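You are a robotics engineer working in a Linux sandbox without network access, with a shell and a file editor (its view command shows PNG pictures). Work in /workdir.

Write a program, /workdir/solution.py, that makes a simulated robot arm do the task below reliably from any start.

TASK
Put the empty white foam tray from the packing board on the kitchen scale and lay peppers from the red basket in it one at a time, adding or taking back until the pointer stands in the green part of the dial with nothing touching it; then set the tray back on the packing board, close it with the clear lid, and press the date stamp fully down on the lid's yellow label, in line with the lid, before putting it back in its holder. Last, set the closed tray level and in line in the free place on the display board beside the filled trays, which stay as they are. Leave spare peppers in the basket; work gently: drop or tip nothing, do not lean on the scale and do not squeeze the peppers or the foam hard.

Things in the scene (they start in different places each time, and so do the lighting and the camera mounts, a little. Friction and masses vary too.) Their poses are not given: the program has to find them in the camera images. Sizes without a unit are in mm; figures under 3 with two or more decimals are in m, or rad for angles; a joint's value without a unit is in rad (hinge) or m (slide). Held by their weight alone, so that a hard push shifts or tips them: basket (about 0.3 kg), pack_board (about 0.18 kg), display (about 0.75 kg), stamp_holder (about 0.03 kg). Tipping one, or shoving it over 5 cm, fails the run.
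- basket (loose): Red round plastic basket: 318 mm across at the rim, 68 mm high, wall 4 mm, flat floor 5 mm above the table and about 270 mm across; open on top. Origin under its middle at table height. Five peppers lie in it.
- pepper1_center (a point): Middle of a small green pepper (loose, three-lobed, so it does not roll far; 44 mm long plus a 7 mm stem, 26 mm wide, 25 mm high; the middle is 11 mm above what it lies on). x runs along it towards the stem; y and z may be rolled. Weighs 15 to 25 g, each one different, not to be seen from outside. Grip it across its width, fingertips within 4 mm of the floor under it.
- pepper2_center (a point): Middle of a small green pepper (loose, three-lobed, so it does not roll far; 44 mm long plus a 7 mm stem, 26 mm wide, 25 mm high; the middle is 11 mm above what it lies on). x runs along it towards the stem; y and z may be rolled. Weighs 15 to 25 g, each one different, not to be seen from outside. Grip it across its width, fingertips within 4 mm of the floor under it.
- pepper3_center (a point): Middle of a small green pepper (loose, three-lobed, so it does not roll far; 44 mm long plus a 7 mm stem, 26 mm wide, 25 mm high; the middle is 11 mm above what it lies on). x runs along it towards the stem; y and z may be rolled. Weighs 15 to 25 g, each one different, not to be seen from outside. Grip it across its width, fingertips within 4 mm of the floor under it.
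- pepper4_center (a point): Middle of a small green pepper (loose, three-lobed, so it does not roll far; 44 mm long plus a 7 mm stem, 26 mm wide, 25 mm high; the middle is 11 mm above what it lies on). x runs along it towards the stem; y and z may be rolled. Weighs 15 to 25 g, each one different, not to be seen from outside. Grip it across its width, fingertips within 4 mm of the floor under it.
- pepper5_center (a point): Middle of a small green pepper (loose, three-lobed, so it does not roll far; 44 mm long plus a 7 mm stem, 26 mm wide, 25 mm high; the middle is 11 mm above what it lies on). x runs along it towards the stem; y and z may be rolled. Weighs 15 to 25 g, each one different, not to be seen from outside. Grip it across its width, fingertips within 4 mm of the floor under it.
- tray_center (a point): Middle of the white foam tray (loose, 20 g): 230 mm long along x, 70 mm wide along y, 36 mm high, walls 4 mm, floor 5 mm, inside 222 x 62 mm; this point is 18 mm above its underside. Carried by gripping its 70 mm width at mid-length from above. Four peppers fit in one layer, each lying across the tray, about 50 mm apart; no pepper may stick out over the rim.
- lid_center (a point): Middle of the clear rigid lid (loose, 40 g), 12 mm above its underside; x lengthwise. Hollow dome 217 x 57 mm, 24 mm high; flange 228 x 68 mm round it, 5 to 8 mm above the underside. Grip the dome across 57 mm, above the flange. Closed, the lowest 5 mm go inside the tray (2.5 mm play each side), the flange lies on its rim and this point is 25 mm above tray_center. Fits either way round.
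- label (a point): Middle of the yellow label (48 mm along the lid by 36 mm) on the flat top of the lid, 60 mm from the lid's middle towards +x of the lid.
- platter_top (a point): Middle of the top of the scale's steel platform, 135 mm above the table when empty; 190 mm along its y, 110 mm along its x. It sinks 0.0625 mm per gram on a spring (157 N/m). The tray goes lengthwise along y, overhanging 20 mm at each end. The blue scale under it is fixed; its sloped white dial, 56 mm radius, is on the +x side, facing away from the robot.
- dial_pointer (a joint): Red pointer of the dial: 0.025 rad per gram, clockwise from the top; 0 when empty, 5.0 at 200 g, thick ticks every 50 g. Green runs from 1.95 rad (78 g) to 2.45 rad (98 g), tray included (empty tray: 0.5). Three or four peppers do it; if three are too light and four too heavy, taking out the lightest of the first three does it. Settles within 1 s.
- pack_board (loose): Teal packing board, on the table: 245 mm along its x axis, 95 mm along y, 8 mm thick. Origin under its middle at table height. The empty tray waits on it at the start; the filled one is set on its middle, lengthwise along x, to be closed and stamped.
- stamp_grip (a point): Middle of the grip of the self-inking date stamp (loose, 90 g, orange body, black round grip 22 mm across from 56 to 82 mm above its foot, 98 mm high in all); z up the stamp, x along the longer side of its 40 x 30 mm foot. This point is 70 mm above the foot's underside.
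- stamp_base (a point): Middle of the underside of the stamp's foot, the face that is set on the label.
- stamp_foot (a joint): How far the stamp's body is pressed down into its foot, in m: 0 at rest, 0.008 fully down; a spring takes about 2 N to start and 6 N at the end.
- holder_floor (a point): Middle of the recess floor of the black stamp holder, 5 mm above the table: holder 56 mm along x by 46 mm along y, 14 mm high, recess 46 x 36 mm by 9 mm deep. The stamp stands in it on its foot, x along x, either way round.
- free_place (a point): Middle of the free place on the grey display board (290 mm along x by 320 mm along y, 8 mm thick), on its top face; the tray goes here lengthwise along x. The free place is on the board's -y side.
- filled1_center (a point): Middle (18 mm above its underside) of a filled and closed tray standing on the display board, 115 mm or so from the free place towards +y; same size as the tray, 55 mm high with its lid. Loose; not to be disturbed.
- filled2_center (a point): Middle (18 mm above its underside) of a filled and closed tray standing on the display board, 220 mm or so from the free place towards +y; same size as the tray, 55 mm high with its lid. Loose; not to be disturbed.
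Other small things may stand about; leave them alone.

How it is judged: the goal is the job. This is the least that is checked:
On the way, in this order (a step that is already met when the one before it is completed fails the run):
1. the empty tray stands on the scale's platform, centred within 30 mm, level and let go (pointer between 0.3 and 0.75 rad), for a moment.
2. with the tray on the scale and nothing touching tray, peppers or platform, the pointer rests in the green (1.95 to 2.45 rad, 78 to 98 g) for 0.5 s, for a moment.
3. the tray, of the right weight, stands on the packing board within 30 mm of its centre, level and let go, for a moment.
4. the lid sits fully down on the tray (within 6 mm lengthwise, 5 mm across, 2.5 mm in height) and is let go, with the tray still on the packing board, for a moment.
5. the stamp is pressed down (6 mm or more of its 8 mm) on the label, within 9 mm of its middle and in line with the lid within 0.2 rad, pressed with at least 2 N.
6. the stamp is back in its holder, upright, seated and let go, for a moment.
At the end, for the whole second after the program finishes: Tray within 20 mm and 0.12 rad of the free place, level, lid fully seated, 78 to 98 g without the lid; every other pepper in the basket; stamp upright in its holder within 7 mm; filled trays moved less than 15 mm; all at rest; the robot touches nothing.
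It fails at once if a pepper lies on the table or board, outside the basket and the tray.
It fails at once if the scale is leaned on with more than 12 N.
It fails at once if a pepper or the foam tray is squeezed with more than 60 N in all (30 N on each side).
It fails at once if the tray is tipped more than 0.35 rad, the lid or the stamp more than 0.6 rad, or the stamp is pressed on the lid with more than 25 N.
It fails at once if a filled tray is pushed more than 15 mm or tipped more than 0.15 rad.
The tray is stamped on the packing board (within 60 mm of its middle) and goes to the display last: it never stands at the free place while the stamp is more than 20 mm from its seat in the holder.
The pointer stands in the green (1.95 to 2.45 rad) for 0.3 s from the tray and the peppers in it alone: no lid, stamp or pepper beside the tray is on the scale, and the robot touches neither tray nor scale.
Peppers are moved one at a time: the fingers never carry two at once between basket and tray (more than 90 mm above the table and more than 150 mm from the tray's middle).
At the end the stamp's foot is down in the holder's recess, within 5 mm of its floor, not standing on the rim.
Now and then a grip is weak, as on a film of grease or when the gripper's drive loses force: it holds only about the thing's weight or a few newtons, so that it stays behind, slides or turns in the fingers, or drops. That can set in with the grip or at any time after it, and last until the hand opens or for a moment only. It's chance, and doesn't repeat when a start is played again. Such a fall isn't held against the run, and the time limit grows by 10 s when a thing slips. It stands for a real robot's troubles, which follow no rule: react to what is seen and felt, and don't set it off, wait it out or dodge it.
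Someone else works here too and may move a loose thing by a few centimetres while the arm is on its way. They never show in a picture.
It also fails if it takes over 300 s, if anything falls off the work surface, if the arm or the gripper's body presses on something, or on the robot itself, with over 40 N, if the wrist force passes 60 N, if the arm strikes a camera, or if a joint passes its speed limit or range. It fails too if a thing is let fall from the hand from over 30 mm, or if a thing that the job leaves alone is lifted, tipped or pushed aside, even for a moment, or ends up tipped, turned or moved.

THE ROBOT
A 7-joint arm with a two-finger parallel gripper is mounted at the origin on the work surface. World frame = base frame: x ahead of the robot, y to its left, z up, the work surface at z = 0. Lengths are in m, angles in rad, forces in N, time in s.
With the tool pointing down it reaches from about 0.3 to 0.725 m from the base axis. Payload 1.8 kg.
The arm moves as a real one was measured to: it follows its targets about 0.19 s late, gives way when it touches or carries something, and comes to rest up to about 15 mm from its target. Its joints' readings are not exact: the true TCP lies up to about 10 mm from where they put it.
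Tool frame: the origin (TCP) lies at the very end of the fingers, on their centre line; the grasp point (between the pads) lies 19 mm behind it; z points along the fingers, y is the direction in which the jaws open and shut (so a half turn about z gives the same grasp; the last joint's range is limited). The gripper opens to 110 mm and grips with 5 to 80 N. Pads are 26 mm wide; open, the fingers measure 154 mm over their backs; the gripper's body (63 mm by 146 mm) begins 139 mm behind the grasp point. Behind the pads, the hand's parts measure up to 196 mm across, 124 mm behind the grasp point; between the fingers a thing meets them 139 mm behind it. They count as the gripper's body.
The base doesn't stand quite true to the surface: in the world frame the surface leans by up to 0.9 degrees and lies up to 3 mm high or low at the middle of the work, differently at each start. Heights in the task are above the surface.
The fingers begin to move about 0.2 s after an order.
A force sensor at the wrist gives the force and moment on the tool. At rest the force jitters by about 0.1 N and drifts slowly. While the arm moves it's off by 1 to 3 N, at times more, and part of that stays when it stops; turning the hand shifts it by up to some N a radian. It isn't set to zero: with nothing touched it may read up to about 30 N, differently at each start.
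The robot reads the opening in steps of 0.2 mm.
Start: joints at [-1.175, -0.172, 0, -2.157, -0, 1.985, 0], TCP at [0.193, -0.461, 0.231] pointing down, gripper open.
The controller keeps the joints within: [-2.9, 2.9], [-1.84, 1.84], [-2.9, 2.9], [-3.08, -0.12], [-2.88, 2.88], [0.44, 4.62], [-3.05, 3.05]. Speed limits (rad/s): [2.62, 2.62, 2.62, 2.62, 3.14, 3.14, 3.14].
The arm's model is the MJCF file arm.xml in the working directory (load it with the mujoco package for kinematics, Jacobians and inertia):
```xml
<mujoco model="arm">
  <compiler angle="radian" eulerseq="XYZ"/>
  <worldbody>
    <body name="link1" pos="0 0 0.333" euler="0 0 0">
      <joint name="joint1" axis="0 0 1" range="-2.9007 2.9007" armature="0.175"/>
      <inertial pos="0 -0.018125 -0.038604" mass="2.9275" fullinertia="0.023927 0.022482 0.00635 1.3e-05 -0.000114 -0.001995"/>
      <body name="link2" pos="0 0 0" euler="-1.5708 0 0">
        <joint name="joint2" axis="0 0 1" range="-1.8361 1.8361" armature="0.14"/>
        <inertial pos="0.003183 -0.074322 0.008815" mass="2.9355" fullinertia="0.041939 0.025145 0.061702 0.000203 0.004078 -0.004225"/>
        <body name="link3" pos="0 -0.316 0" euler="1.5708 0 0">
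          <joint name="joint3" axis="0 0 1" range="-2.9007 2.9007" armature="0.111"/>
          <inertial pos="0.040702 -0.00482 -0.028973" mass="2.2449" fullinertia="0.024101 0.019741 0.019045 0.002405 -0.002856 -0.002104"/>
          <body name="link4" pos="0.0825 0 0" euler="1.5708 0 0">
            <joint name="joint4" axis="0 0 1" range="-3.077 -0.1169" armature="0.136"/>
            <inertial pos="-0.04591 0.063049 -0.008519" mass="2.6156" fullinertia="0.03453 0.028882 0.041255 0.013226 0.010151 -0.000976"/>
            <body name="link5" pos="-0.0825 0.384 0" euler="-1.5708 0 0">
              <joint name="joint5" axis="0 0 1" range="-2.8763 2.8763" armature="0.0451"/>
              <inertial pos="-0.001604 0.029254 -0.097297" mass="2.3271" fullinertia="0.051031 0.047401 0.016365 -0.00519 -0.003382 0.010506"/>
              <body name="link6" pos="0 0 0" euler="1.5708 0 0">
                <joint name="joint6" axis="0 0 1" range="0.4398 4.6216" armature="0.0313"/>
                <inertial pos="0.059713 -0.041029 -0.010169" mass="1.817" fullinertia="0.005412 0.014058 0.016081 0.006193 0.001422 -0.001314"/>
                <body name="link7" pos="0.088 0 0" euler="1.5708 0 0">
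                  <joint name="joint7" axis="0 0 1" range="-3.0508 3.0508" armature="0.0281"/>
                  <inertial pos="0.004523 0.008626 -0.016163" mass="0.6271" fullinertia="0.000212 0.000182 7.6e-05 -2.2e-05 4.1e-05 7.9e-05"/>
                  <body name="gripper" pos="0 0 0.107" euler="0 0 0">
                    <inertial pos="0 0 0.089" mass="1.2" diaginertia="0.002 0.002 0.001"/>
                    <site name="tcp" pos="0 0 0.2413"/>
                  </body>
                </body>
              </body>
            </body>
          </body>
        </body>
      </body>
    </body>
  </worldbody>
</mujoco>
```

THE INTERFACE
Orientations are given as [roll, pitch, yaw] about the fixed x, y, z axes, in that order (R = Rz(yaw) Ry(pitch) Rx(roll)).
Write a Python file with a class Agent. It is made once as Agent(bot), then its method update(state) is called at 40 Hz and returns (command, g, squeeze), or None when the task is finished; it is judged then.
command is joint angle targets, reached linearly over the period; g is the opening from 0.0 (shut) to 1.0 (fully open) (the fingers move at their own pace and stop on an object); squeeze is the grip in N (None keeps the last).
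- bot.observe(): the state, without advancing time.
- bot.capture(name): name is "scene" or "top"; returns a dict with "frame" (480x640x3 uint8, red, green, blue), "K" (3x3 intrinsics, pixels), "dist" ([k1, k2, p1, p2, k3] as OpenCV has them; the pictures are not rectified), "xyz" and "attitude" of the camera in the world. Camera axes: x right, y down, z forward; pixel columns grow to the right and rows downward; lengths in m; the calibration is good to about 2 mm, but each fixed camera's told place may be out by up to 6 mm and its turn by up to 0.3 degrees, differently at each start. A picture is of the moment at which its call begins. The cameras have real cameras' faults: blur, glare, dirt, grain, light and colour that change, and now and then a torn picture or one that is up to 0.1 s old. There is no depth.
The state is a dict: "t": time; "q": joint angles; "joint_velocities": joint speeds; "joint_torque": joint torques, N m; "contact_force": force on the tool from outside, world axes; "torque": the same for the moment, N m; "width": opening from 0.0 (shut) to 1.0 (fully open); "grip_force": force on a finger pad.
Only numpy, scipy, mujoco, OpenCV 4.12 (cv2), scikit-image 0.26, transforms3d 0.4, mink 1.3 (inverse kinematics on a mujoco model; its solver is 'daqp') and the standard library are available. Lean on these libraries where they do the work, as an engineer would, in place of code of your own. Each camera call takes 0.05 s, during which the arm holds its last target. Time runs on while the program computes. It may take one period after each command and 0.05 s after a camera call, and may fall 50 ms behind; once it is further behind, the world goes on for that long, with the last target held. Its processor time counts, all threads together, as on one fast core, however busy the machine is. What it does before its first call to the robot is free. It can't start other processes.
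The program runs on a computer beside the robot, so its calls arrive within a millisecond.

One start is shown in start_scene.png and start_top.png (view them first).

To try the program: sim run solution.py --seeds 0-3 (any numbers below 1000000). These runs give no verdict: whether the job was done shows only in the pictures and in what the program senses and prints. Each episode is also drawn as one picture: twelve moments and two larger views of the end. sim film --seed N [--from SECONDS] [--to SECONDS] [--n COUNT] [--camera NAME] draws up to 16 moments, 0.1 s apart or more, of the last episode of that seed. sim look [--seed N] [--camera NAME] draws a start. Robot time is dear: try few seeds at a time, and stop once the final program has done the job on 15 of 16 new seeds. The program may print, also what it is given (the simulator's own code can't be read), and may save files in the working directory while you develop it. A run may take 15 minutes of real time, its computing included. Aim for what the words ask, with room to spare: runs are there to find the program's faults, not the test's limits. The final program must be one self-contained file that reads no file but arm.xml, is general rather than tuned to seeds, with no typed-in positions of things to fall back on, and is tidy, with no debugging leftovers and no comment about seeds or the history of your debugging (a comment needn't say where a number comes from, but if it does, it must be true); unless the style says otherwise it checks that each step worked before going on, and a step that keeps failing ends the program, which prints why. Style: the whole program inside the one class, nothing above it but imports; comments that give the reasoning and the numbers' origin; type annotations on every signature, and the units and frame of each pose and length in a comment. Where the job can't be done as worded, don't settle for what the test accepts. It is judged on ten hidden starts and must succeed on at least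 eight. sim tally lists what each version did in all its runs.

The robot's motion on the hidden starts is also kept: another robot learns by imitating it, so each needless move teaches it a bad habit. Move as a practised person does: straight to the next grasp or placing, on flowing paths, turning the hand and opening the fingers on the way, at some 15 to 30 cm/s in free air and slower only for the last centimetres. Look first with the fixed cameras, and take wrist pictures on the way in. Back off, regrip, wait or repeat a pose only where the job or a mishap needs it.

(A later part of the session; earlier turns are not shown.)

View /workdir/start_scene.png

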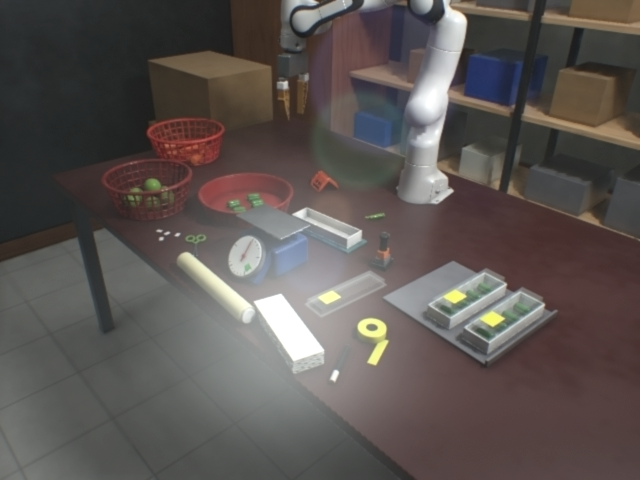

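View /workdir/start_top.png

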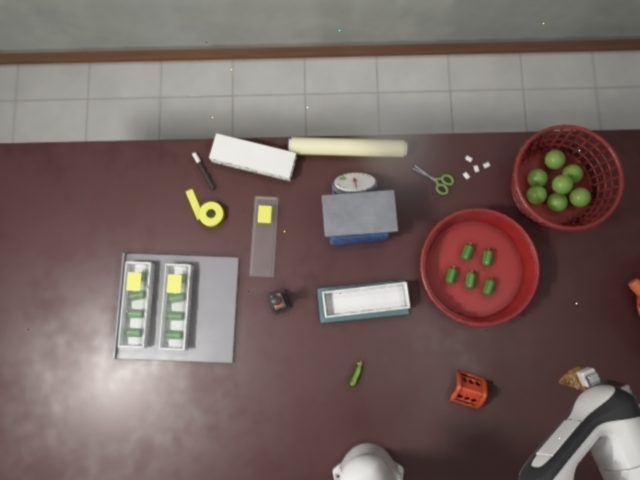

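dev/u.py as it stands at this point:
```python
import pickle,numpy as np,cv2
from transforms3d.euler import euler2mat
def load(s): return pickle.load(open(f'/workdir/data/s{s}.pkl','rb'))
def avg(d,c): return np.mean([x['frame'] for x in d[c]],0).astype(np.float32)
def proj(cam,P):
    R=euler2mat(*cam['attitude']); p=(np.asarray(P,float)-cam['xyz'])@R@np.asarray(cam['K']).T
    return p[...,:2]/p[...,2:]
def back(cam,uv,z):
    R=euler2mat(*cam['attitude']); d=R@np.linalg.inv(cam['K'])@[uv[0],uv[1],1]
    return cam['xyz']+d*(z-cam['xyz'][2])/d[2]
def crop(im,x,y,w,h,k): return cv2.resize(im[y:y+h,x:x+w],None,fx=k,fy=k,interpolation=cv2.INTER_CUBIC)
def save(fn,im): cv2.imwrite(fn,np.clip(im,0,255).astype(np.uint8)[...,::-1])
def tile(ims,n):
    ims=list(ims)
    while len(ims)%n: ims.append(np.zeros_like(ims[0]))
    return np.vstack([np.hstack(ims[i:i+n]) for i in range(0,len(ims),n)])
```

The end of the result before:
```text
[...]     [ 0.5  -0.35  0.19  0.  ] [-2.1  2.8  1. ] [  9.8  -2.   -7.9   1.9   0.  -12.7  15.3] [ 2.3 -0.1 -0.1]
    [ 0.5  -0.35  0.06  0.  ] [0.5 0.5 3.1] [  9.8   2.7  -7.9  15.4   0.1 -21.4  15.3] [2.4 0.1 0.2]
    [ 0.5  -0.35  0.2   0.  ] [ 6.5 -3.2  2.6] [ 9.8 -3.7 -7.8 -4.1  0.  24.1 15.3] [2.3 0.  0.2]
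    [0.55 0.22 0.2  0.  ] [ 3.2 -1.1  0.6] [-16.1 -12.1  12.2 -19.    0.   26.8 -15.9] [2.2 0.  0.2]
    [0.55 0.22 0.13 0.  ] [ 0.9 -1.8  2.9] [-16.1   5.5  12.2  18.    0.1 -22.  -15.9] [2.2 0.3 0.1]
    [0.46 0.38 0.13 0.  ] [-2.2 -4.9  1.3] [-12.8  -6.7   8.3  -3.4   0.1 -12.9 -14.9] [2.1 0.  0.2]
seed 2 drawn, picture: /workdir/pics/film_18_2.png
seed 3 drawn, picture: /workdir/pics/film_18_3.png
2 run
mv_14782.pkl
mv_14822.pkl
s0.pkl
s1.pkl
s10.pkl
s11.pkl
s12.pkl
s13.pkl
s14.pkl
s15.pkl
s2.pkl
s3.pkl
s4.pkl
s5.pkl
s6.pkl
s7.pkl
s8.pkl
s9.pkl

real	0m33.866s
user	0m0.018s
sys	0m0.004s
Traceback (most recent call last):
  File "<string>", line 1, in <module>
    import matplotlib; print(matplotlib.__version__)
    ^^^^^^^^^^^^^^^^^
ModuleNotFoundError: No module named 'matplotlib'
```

```bash
cd /workdir/dev; cat >> u.py <<'E'
def plot(fn,series,w=1800,h=200):
    out=[]
    for name,t,Y in series:
        Y=np.asarray(Y,float).reshape(len(t),-1); t=np.asarray(t); im=np.full((h,w,3),255,np.uint8); lo,hi=np.nanmin(Y),np.nanmax(Y)+1e-9
        X=(t-t[0])/(t[-1]-t[0])*(w-1)
        for k in range(int(t[0])+1,int(t[-1])+1):
            x=int((k-t[0])/(t[-1]-t[0])*(w-1)); cv2.line(im,(x,0),(x,h),(230,230,230)); cv2.putText(im,str(k),(x,h-3),0,.35,(0,0,0))
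        f=lambda y:(h-5)-(y-lo)/(hi-lo)*(h-10)
        if lo<0<hi: cv2.line(im,(0,int(f(0))),(w,int(f(0))),(200,200,200))
        for j in range(Y.shape[1]):
            cv2.polylines(im,[np.c_[X,f(Y[:,j])].astype(np.int32)],False,[(220,0,0),(0,160,0),(0,0,220),(200,150,0),(0,170,170),(170,0,170),(0,0,0)][j%7],1,cv2.LINE_AA)
        cv2.putText(im,f'{name} [{lo:.4g},{hi:.4g}]',(5,15),0,.5,(0,0,0)); im[-1]=0; out.append(im)
    save(fn,np.vstack(out))
import mujoco
m=mujoco.MjModel.from_xml_path('/workdir/arm.xml'); dd=mujoco.MjData(m)
def fk(q):
    dd.qpos[:]=q; mujoco.mj_forward(m,dd); J=np.zeros((6,7)); mujoco.mj_jacSite(m,dd,J[:3],J[3:],0)
    return dd.site_xpos[0].copy(),dd.site_xmat[0].reshape(3,3).copy(),J
np.set_printoptions(precision=3,suppress=True,linewidth=170)
E
python - <<'E'
from u import *
log,pics=pickle.load(open('../data/mv_14822.pkl','rb'))
t=np.array([l[0]['t'] for l in log]); q=np.array([l[0]['q'] for l in log]); c=np.array([l[1] for l in log]); v=np.array([l[0]['joint_velocities'] for l in log])
tau=[]
for l in log: fk(l[0]['q']); tau.append(l[0]['joint_torque']-dd.qfrc_bias)
P=np.array([fk(a)[0] for a in q]);C=np.array([fk(a)[0] for a in c])
Kq=np.diag([40,30,50,25,35,25,10.]);Kx=np.diag([400,400,400,15,15,15.])
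Dq=np.diag([4,6,5,5,3,2,1.]);Dx=np.diag([37,37,37,2,2,2.])
T=[]
for a,b,w in zip(q,np.vstack([c[:1],c[:-1]]),v):
    J=fk(a)[2]; T.append((Kq+J.T@Kx@J)@(b-a)-(Dq+J.T@Dx@J)@w)
plot('/tmp/a.png',[('e',t,c-q),('v',t,v),('tau',t,tau),('T',t,T),('P-C',t,P-C),('F',t,[l[0]['contact_force']-log[0][0]['contact_force'] for l in log]),('w',t,[[l[0]['width'],l[2]] for l in log])])
save('/tmp/b.png',tile([crop(avg(pics[i],c),180,60,320,300,2) for i in(1,3,5) for c in('scene',)]+[crop(avg(pics[i],'top'),230,120,320,300,2) for i in(1,3,5)],3))
ims=[]
for i in (1,2,3,5,7,8,9,0):
    p=fk(pics[i]['st']['q'])[0]; u=proj(pics[i]['scene'][0],p).astype(int); ims.append(crop(avg(pics[i],'scene'),u[0]-40,u[1]-105,80,120,6))
save('/tmp/c.png',tile(ims,4))
E
```

View /tmp/a.png

View /tmp/b.png

View /tmp/c.png

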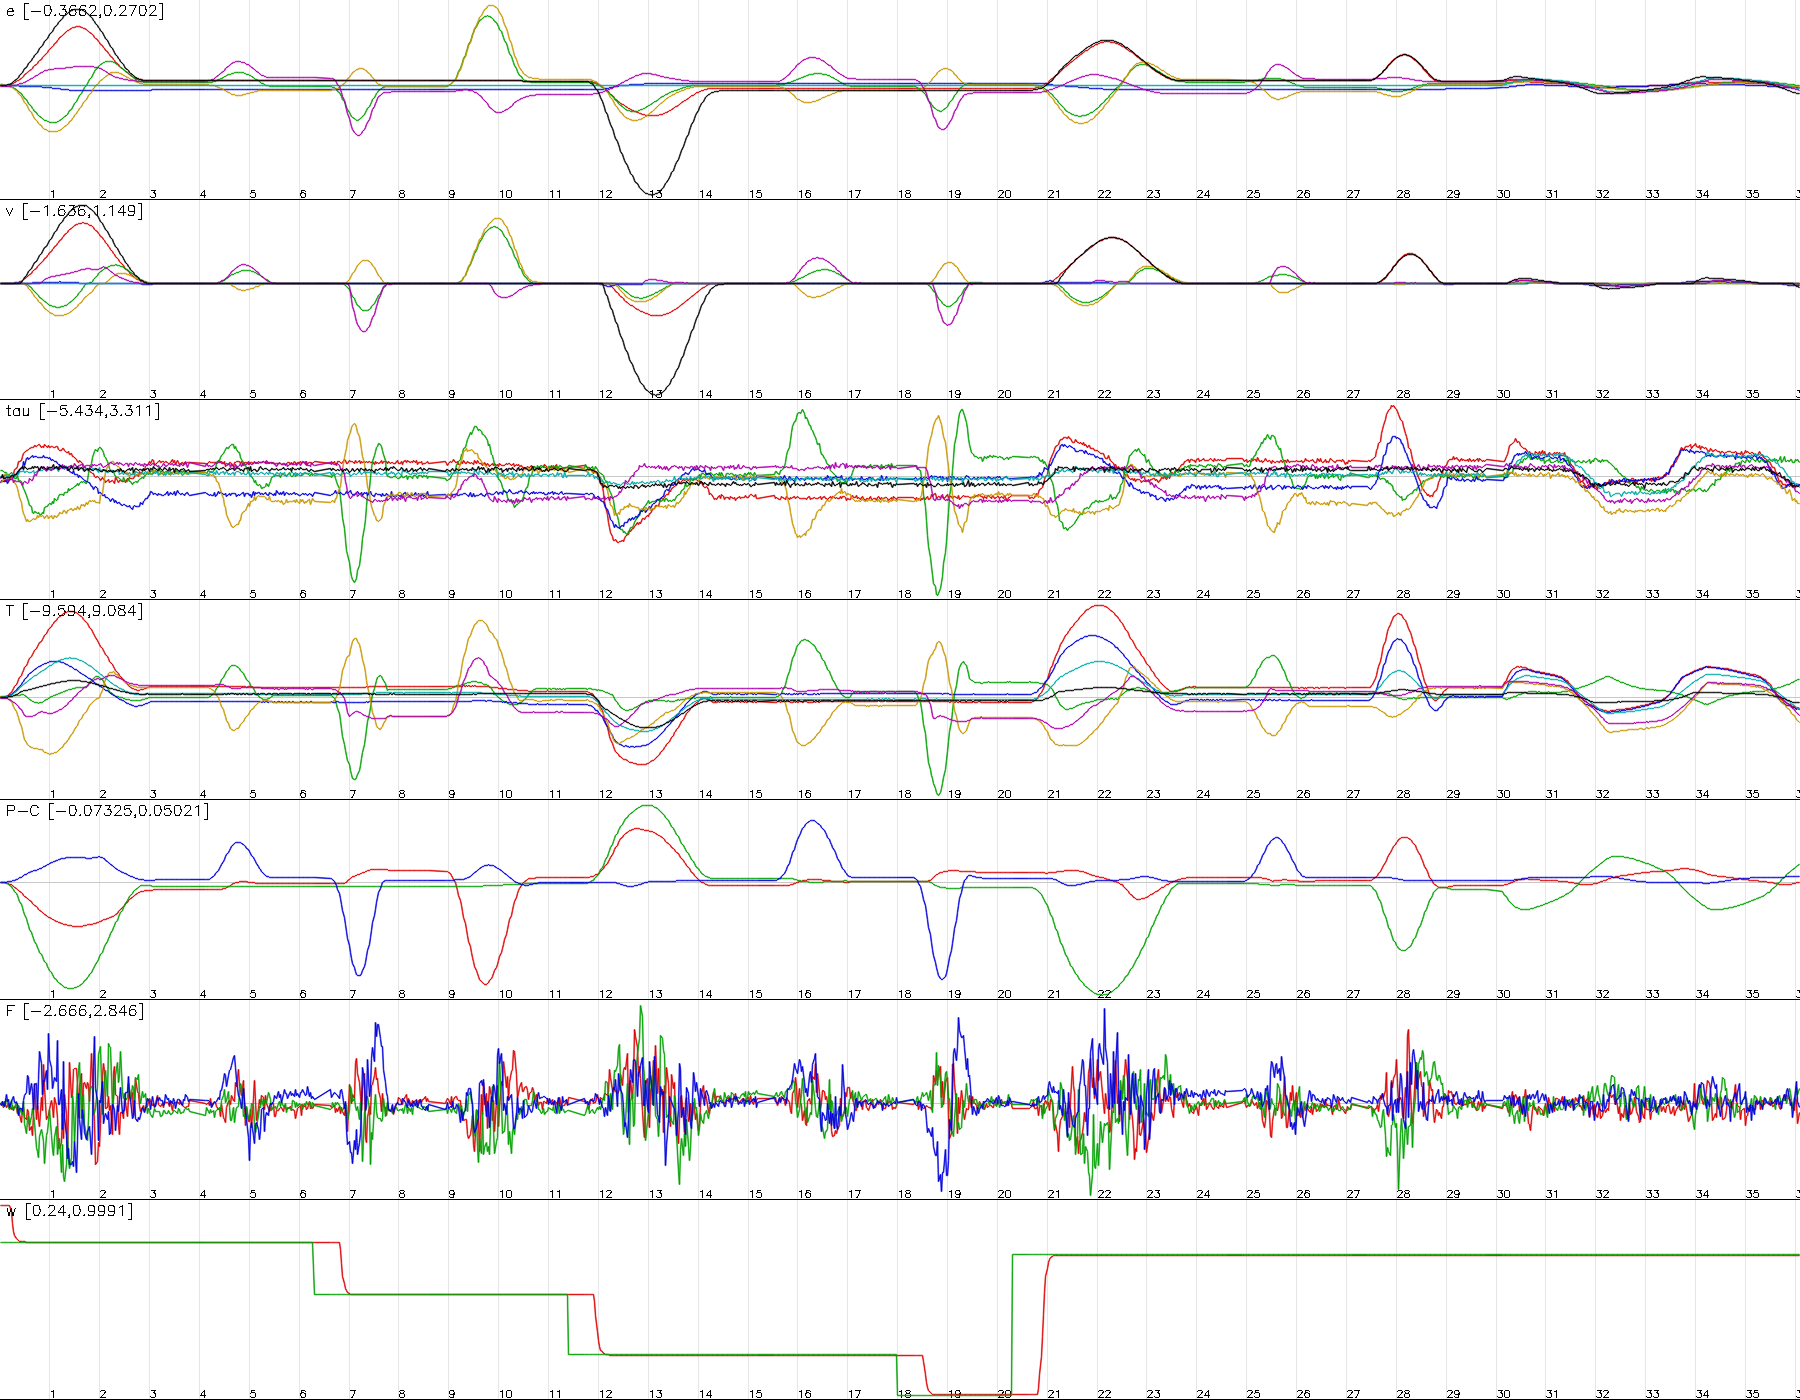

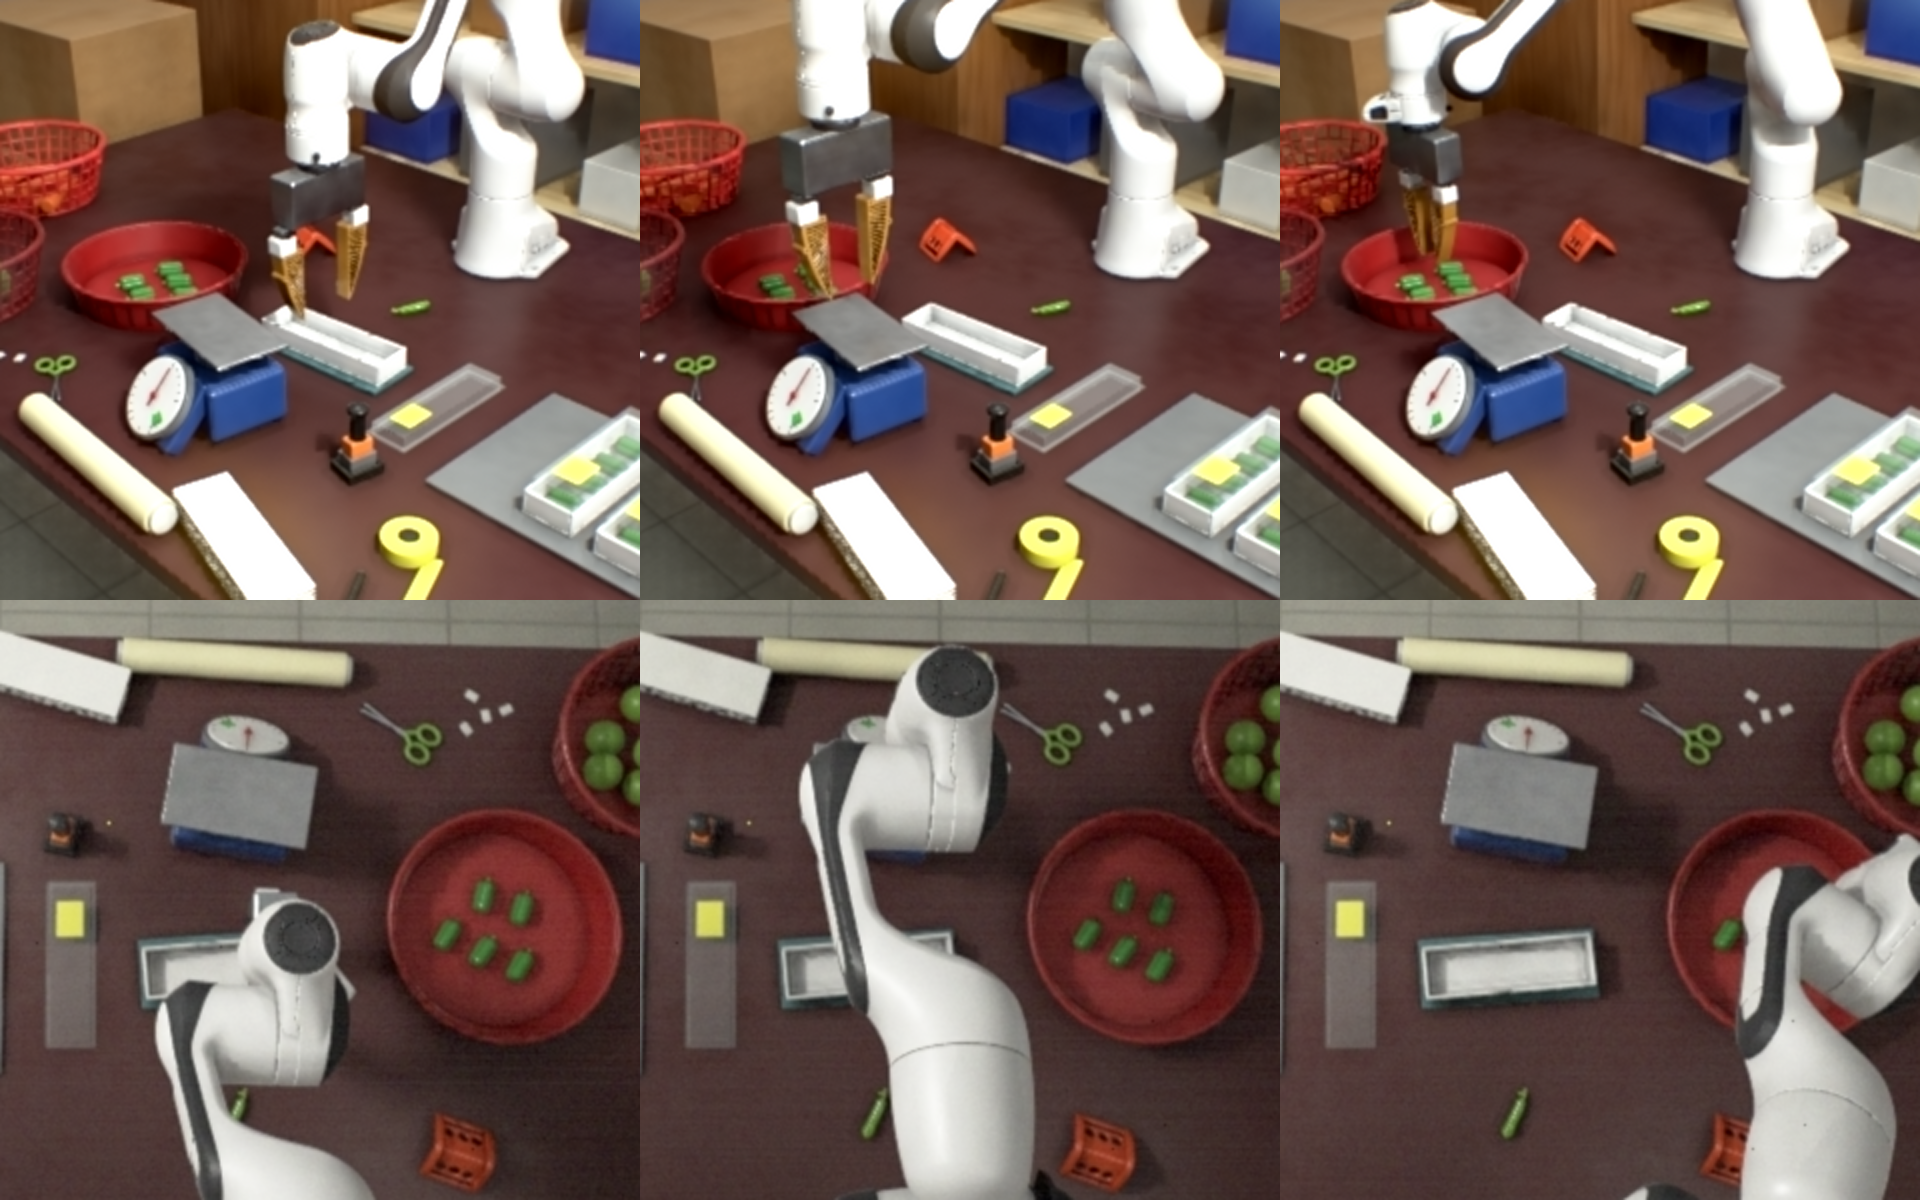

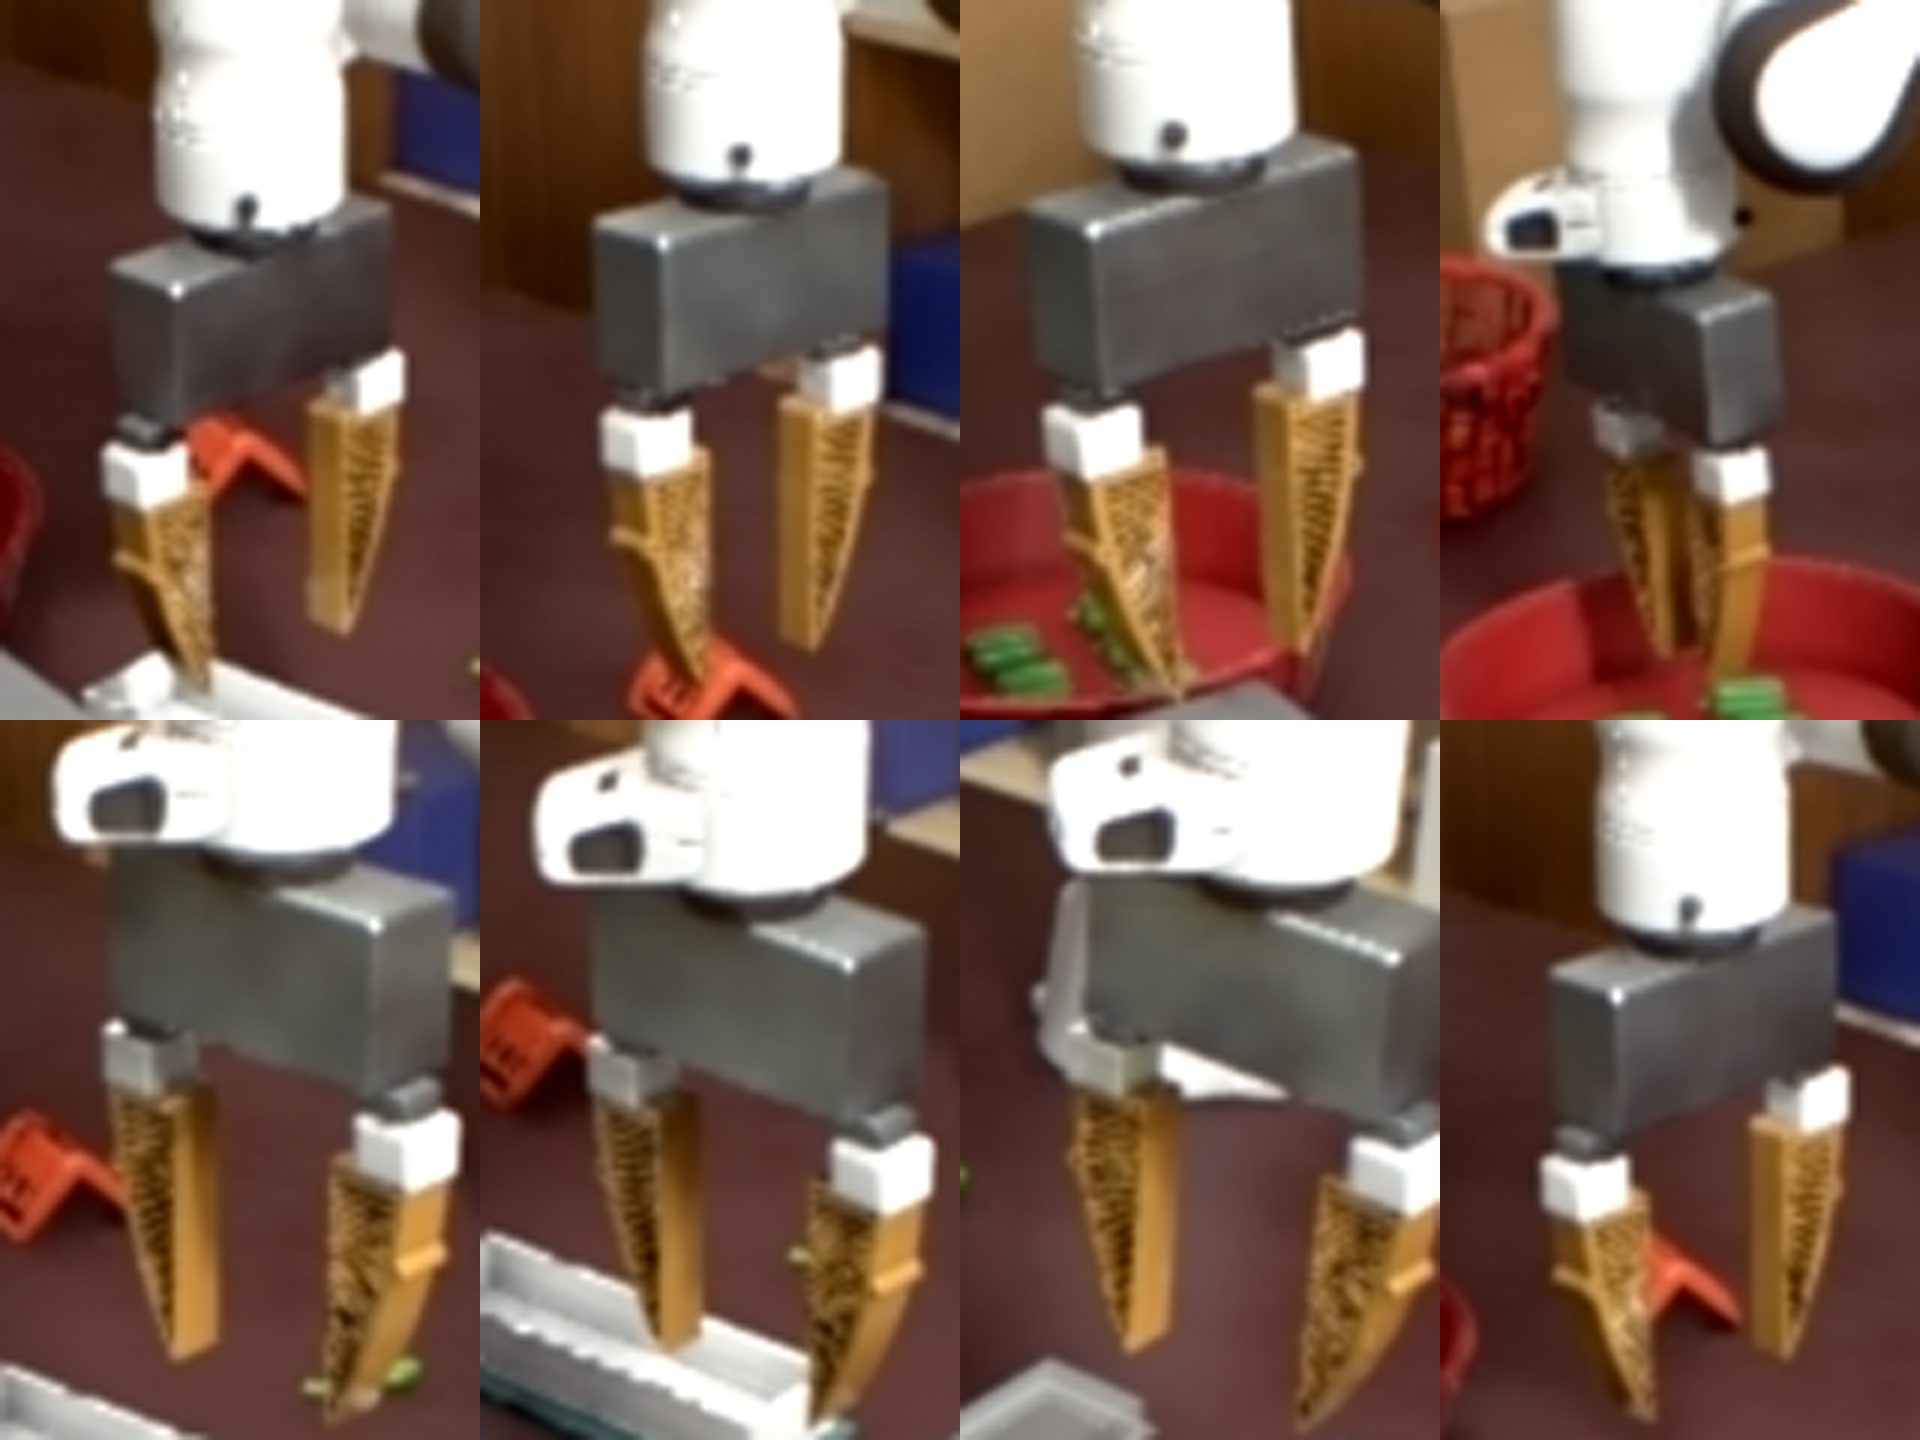

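```bash
cd /workdir/dev; cat > ident.py <<'E'
from u import *
from scipy.optimize import least_squares
for fn in('14822','14782'):
  log,pics=pickle.load(open(f'../data/mv_{fn}.pkl','rb'))
  t=np.array([l[0]['t'] for l in log]); q=np.array([l[0]['q'] for l in log]); c=np.array([l[1] for l in log]); v=np.array([l[0]['joint_velocities'] for l in log])
  tau=[];Js=[];Zs=[];ID=[]
  a=np.gradient(v,t,axis=0)
  for l,aa in zip(log,a):
    dd.qvel[:]=l[0]['joint_velocities']; p,R,J=fk(l[0]['q']); tau.append(l[0]['joint_torque']-dd.qfrc_bias); Js.append(J); Zs.append(R[:,2]); o=np.zeros(7); mujoco.mj_mulM(m,dd,o,aa); ID.append(o)
  tau=np.array(tau);Js=np.array(Js);Zs=np.array(Zs);ID=np.array(ID)
  tc=np.r_[t[1:],t[-1]+.025]
  def model(p):
    J=Js.copy(); J[:,:3]+=np.cross(Js[:,3:],-p[19]*Zs[:,:,None],axis=1)
    e=np.stack([np.interp(t-p[18],tc,c[:,j]) for j in range(7)],1)-q
    Kx=np.repeat(p[14:16],3);Dx=np.repeat(p[16:18],3)
    w=Kx*np.einsum('nij,nj->ni',J,e)-Dx*np.einsum('nij,nj->ni',J,v)
    return p[:7]*e-p[7:14]*v+np.einsum('nij,ni->nj',J,w)+p[20:27]
  p0=np.r_[40,30,50,25,35,25,10,4,6,5,5,3,2,1,400,15,37,2,.02,.24,np.zeros(7)]
  r=least_squares(lambda p:(model(p)-tau).ravel(),p0,x_scale=np.abs(p0)+.01); print(r.x[:7],r.x[7:14],r.x[14:20],r.x[20:],r.fun.reshape(-1,7).std(0),sep='\n')
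  fr=model(r.x)-r.x[20:]-ID
  for j in range(7): print(j,[np.round(np.median(fr[(v[:,j]*s>lo)&(v[:,j]*s<hi),j]),2) for s in(1,-1) for lo,hi in((.005,.03),(.03,.2),(.2,3))])
plot('/tmp/a.png',[('res',t,model(r.x)-tau)]+[('fr%d'%j,t,np.c_[fr[:,j],np.clip(v[:,j]*10,-.5,.5)]) for j in range(7)],h=170)
E
python ident.py 2>&1 | grep -v -i warn
```

View /tmp/a.png

```text
  return _methods._mean(a, axis=axis, dtype=dtype,
  ret = ret.dtype.type(ret / rcount)
[42.662 25.187 51.459 22.014 36.271 25.509 10.634]
[6.236 7.04  5.527 4.936 4.384 2.197 1.333]
[399.994  14.223  37.661   2.08    0.058   0.242]
[-0.337 -0.227 -0.266 -0.057  0.005 -0.023  0.003]
[0.105 0.131 0.103 0.125 0.059 0.067 0.057]
0 [np.float64(1.51), np.float64(1.22), np.float64(1.15), np.float64(-0.05), np.float64(-1.01), np.float64(-1.1)]
1 [np.float64(1.01), np.float64(0.87), np.float64(0.76), np.float64(-1.2), np.float64(-1.17), np.float64(-1.1)]
2 [np.float64(0.62), np.float64(0.4), np.float64(nan), np.float64(-0.13), np.float64(-0.7), np.float64(nan)]
3 [np.float64(0.23), np.float64(0.25), np.float64(0.3), np.float64(-1.42), np.float64(-1.48), np.float64(-1.61)]
4 [np.float64(1.0), np.float64(1.0), np.float64(nan), np.float64(-0.75), np.float64(-0.74), np.float64(nan)]
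5 [np.float64(0.49), np.float64(0.5), np.float64(0.47), np.float64(-1.04), np.float64(-1.03), np.float64(-1.02)]
6 [np.float64(0.34), np.float64(0.34), np.float64(0.38), np.float64(-0.35), np.float64(-0.35), np.float64(-0.36)]
[47.605 25.914 45.826 22.118 36.307 26.696 11.55 ]
[6.237 7.455 9.581 4.875 3.197 2.002 1.28 ]
[456.568  13.736  39.088   1.89    0.072   0.247]
[-0.192 -0.52  -0.136 -0.105  0.012 -0.044 -0.005]
[0.2   0.102 0.185 0.149 0.063 0.066 0.061]
0 [np.float64(1.71), np.float64(1.39), np.float64(1.21), np.float64(-0.06), np.float64(-1.08), np.float64(-1.06)]
1 [np.float64(1.12), np.float64(0.88), np.float64(0.74), np.float64(-1.2), np.float64(-1.2), np.float64(-1.14)]
2 [np.float64(0.49), np.float64(0.17), np.float64(nan), np.float64(-0.04), np.float64(-0.54), np.float64(nan)]
3 [np.float64(0.2), np.float64(0.26), np.float64(0.26), np.float64(-1.52), np.float64(-1.62), np.float64(-1.67)]
4 [np.float64(1.0), np.float64(1.01), np.float64(nan), np.float64(-0.75), np.float64(-0.76), np.float64(nan)]
5 [np.float64(0.48), np.float64(0.48), np.float64(0.46), np.float64(-1.07), np.float64(-1.02), np.float64(-1.01)]
6 [np.float64(0.35), np.float64(0.35), np.float64(0.39), np.float64(-0.36), np.float64(-0.35), np.float64(-0.34)]
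```

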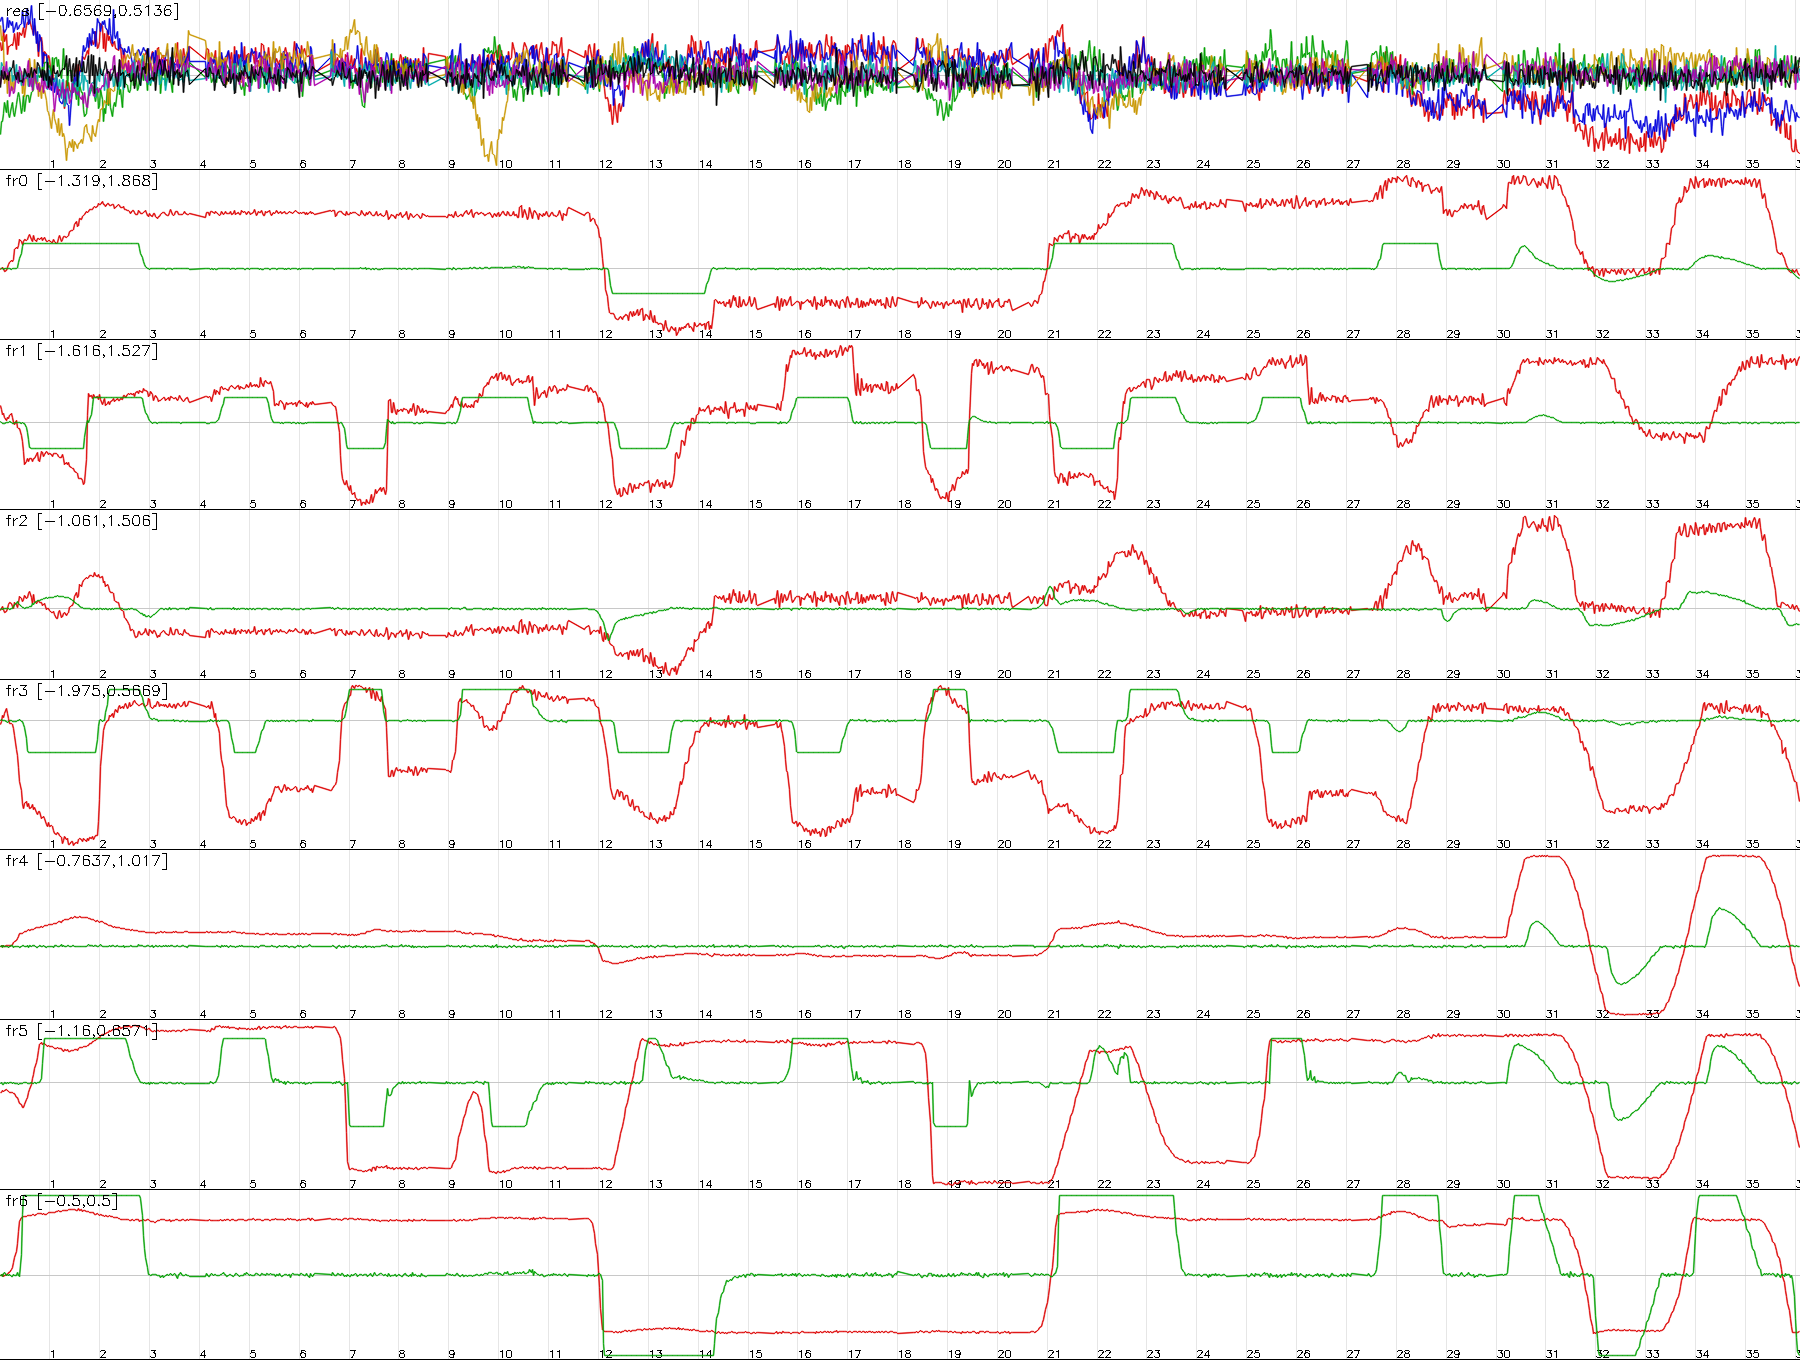

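```bash
cd /workdir/dev; python - <<'E'
s=open('ident.py').read()
s=s[:s.index('  p0=np.r_')]+'''  p0=np.r_[40,30,50,25,35,25,10,4,6,5,5,3,2,1,400,15,37,2,.05,.24,np.zeros(7),np.zeros(6),np.ones(7),np.zeros(14)]
  def res(p):
    T=model(p); a=T-tau+np.einsum('nij,i->nj',Js,p[27:33])
    b=(T-p[20:27]-ID-p[33:40]*np.sign(v)-p[40:47]-p[47:54]*v)*(np.abs(v)>.01)
    return np.c_[a,b].ravel()
  r=least_squares(res,p0,x_scale=np.abs(p0)+.01,loss='soft_l1',f_scale=.1); x=r.x; print(x[:7],x[7:14],x[14:20],x[20:33],x[33:40],x[40:47],x[47:],r.fun.reshape(-1,14).std(0),sep='\\n')
R=r.fun.reshape(-1,14)
plot('/tmp/a.png',[('res',t,R[:,:7])]+[('fr%d'%j,t,R[:,7+j]) for j in range(7)],h=130)
'''
open('ident2.py','w').write(s)
E
python ident2.py
```

```text
[43.886 28.777 47.551 24.152 36.076 24.478  9.174]
[6.585 7.577 3.282 5.276 5.033 2.122 1.264]
[373.767  15.228  35.743   2.082   0.055   0.244]
[ 0.012  0.016  0.051 -0.205  0.035 -0.059  0.151 -0.195 -0.983  0.344  0.347 -0.07   0.136]
[1.069 1.044 0.203 0.865 0.888 0.762 0.342]
[ 0.264 -0.156  0.286 -0.616  0.124 -0.255 -0.016]
[-0.304  0.062 12.232  0.2   -0.435  0.004  0.032]
[0.09  0.103 0.099 0.102 0.058 0.068 0.057 0.234 0.14  0.165 0.066 0.002 0.041 0.02 ]
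[43.396 28.786 48.59  24.271 35.974 24.594  9.386]
[6.474 7.664 2.96  5.289 4.514 2.13  1.302]
[376.585  15.032  36.108   2.04    0.055   0.245]
[-0.022 -0.302  0.013 -0.073  0.061 -0.029  0.131 -0.945 -0.473  0.098  0.158 -0.289  0.118]
[1.06  1.052 0.188 0.866 0.886 0.759 0.342]
[ 0.267 -0.163  0.266 -0.62   0.123 -0.254 -0.017]
[-0.275 -0.022 13.008  0.216 -0.058  0.014  0.026]
[0.089 0.098 0.096 0.103 0.056 0.066 0.061 0.231 0.14  0.168 0.067 0.002 0.041 0.021]
```

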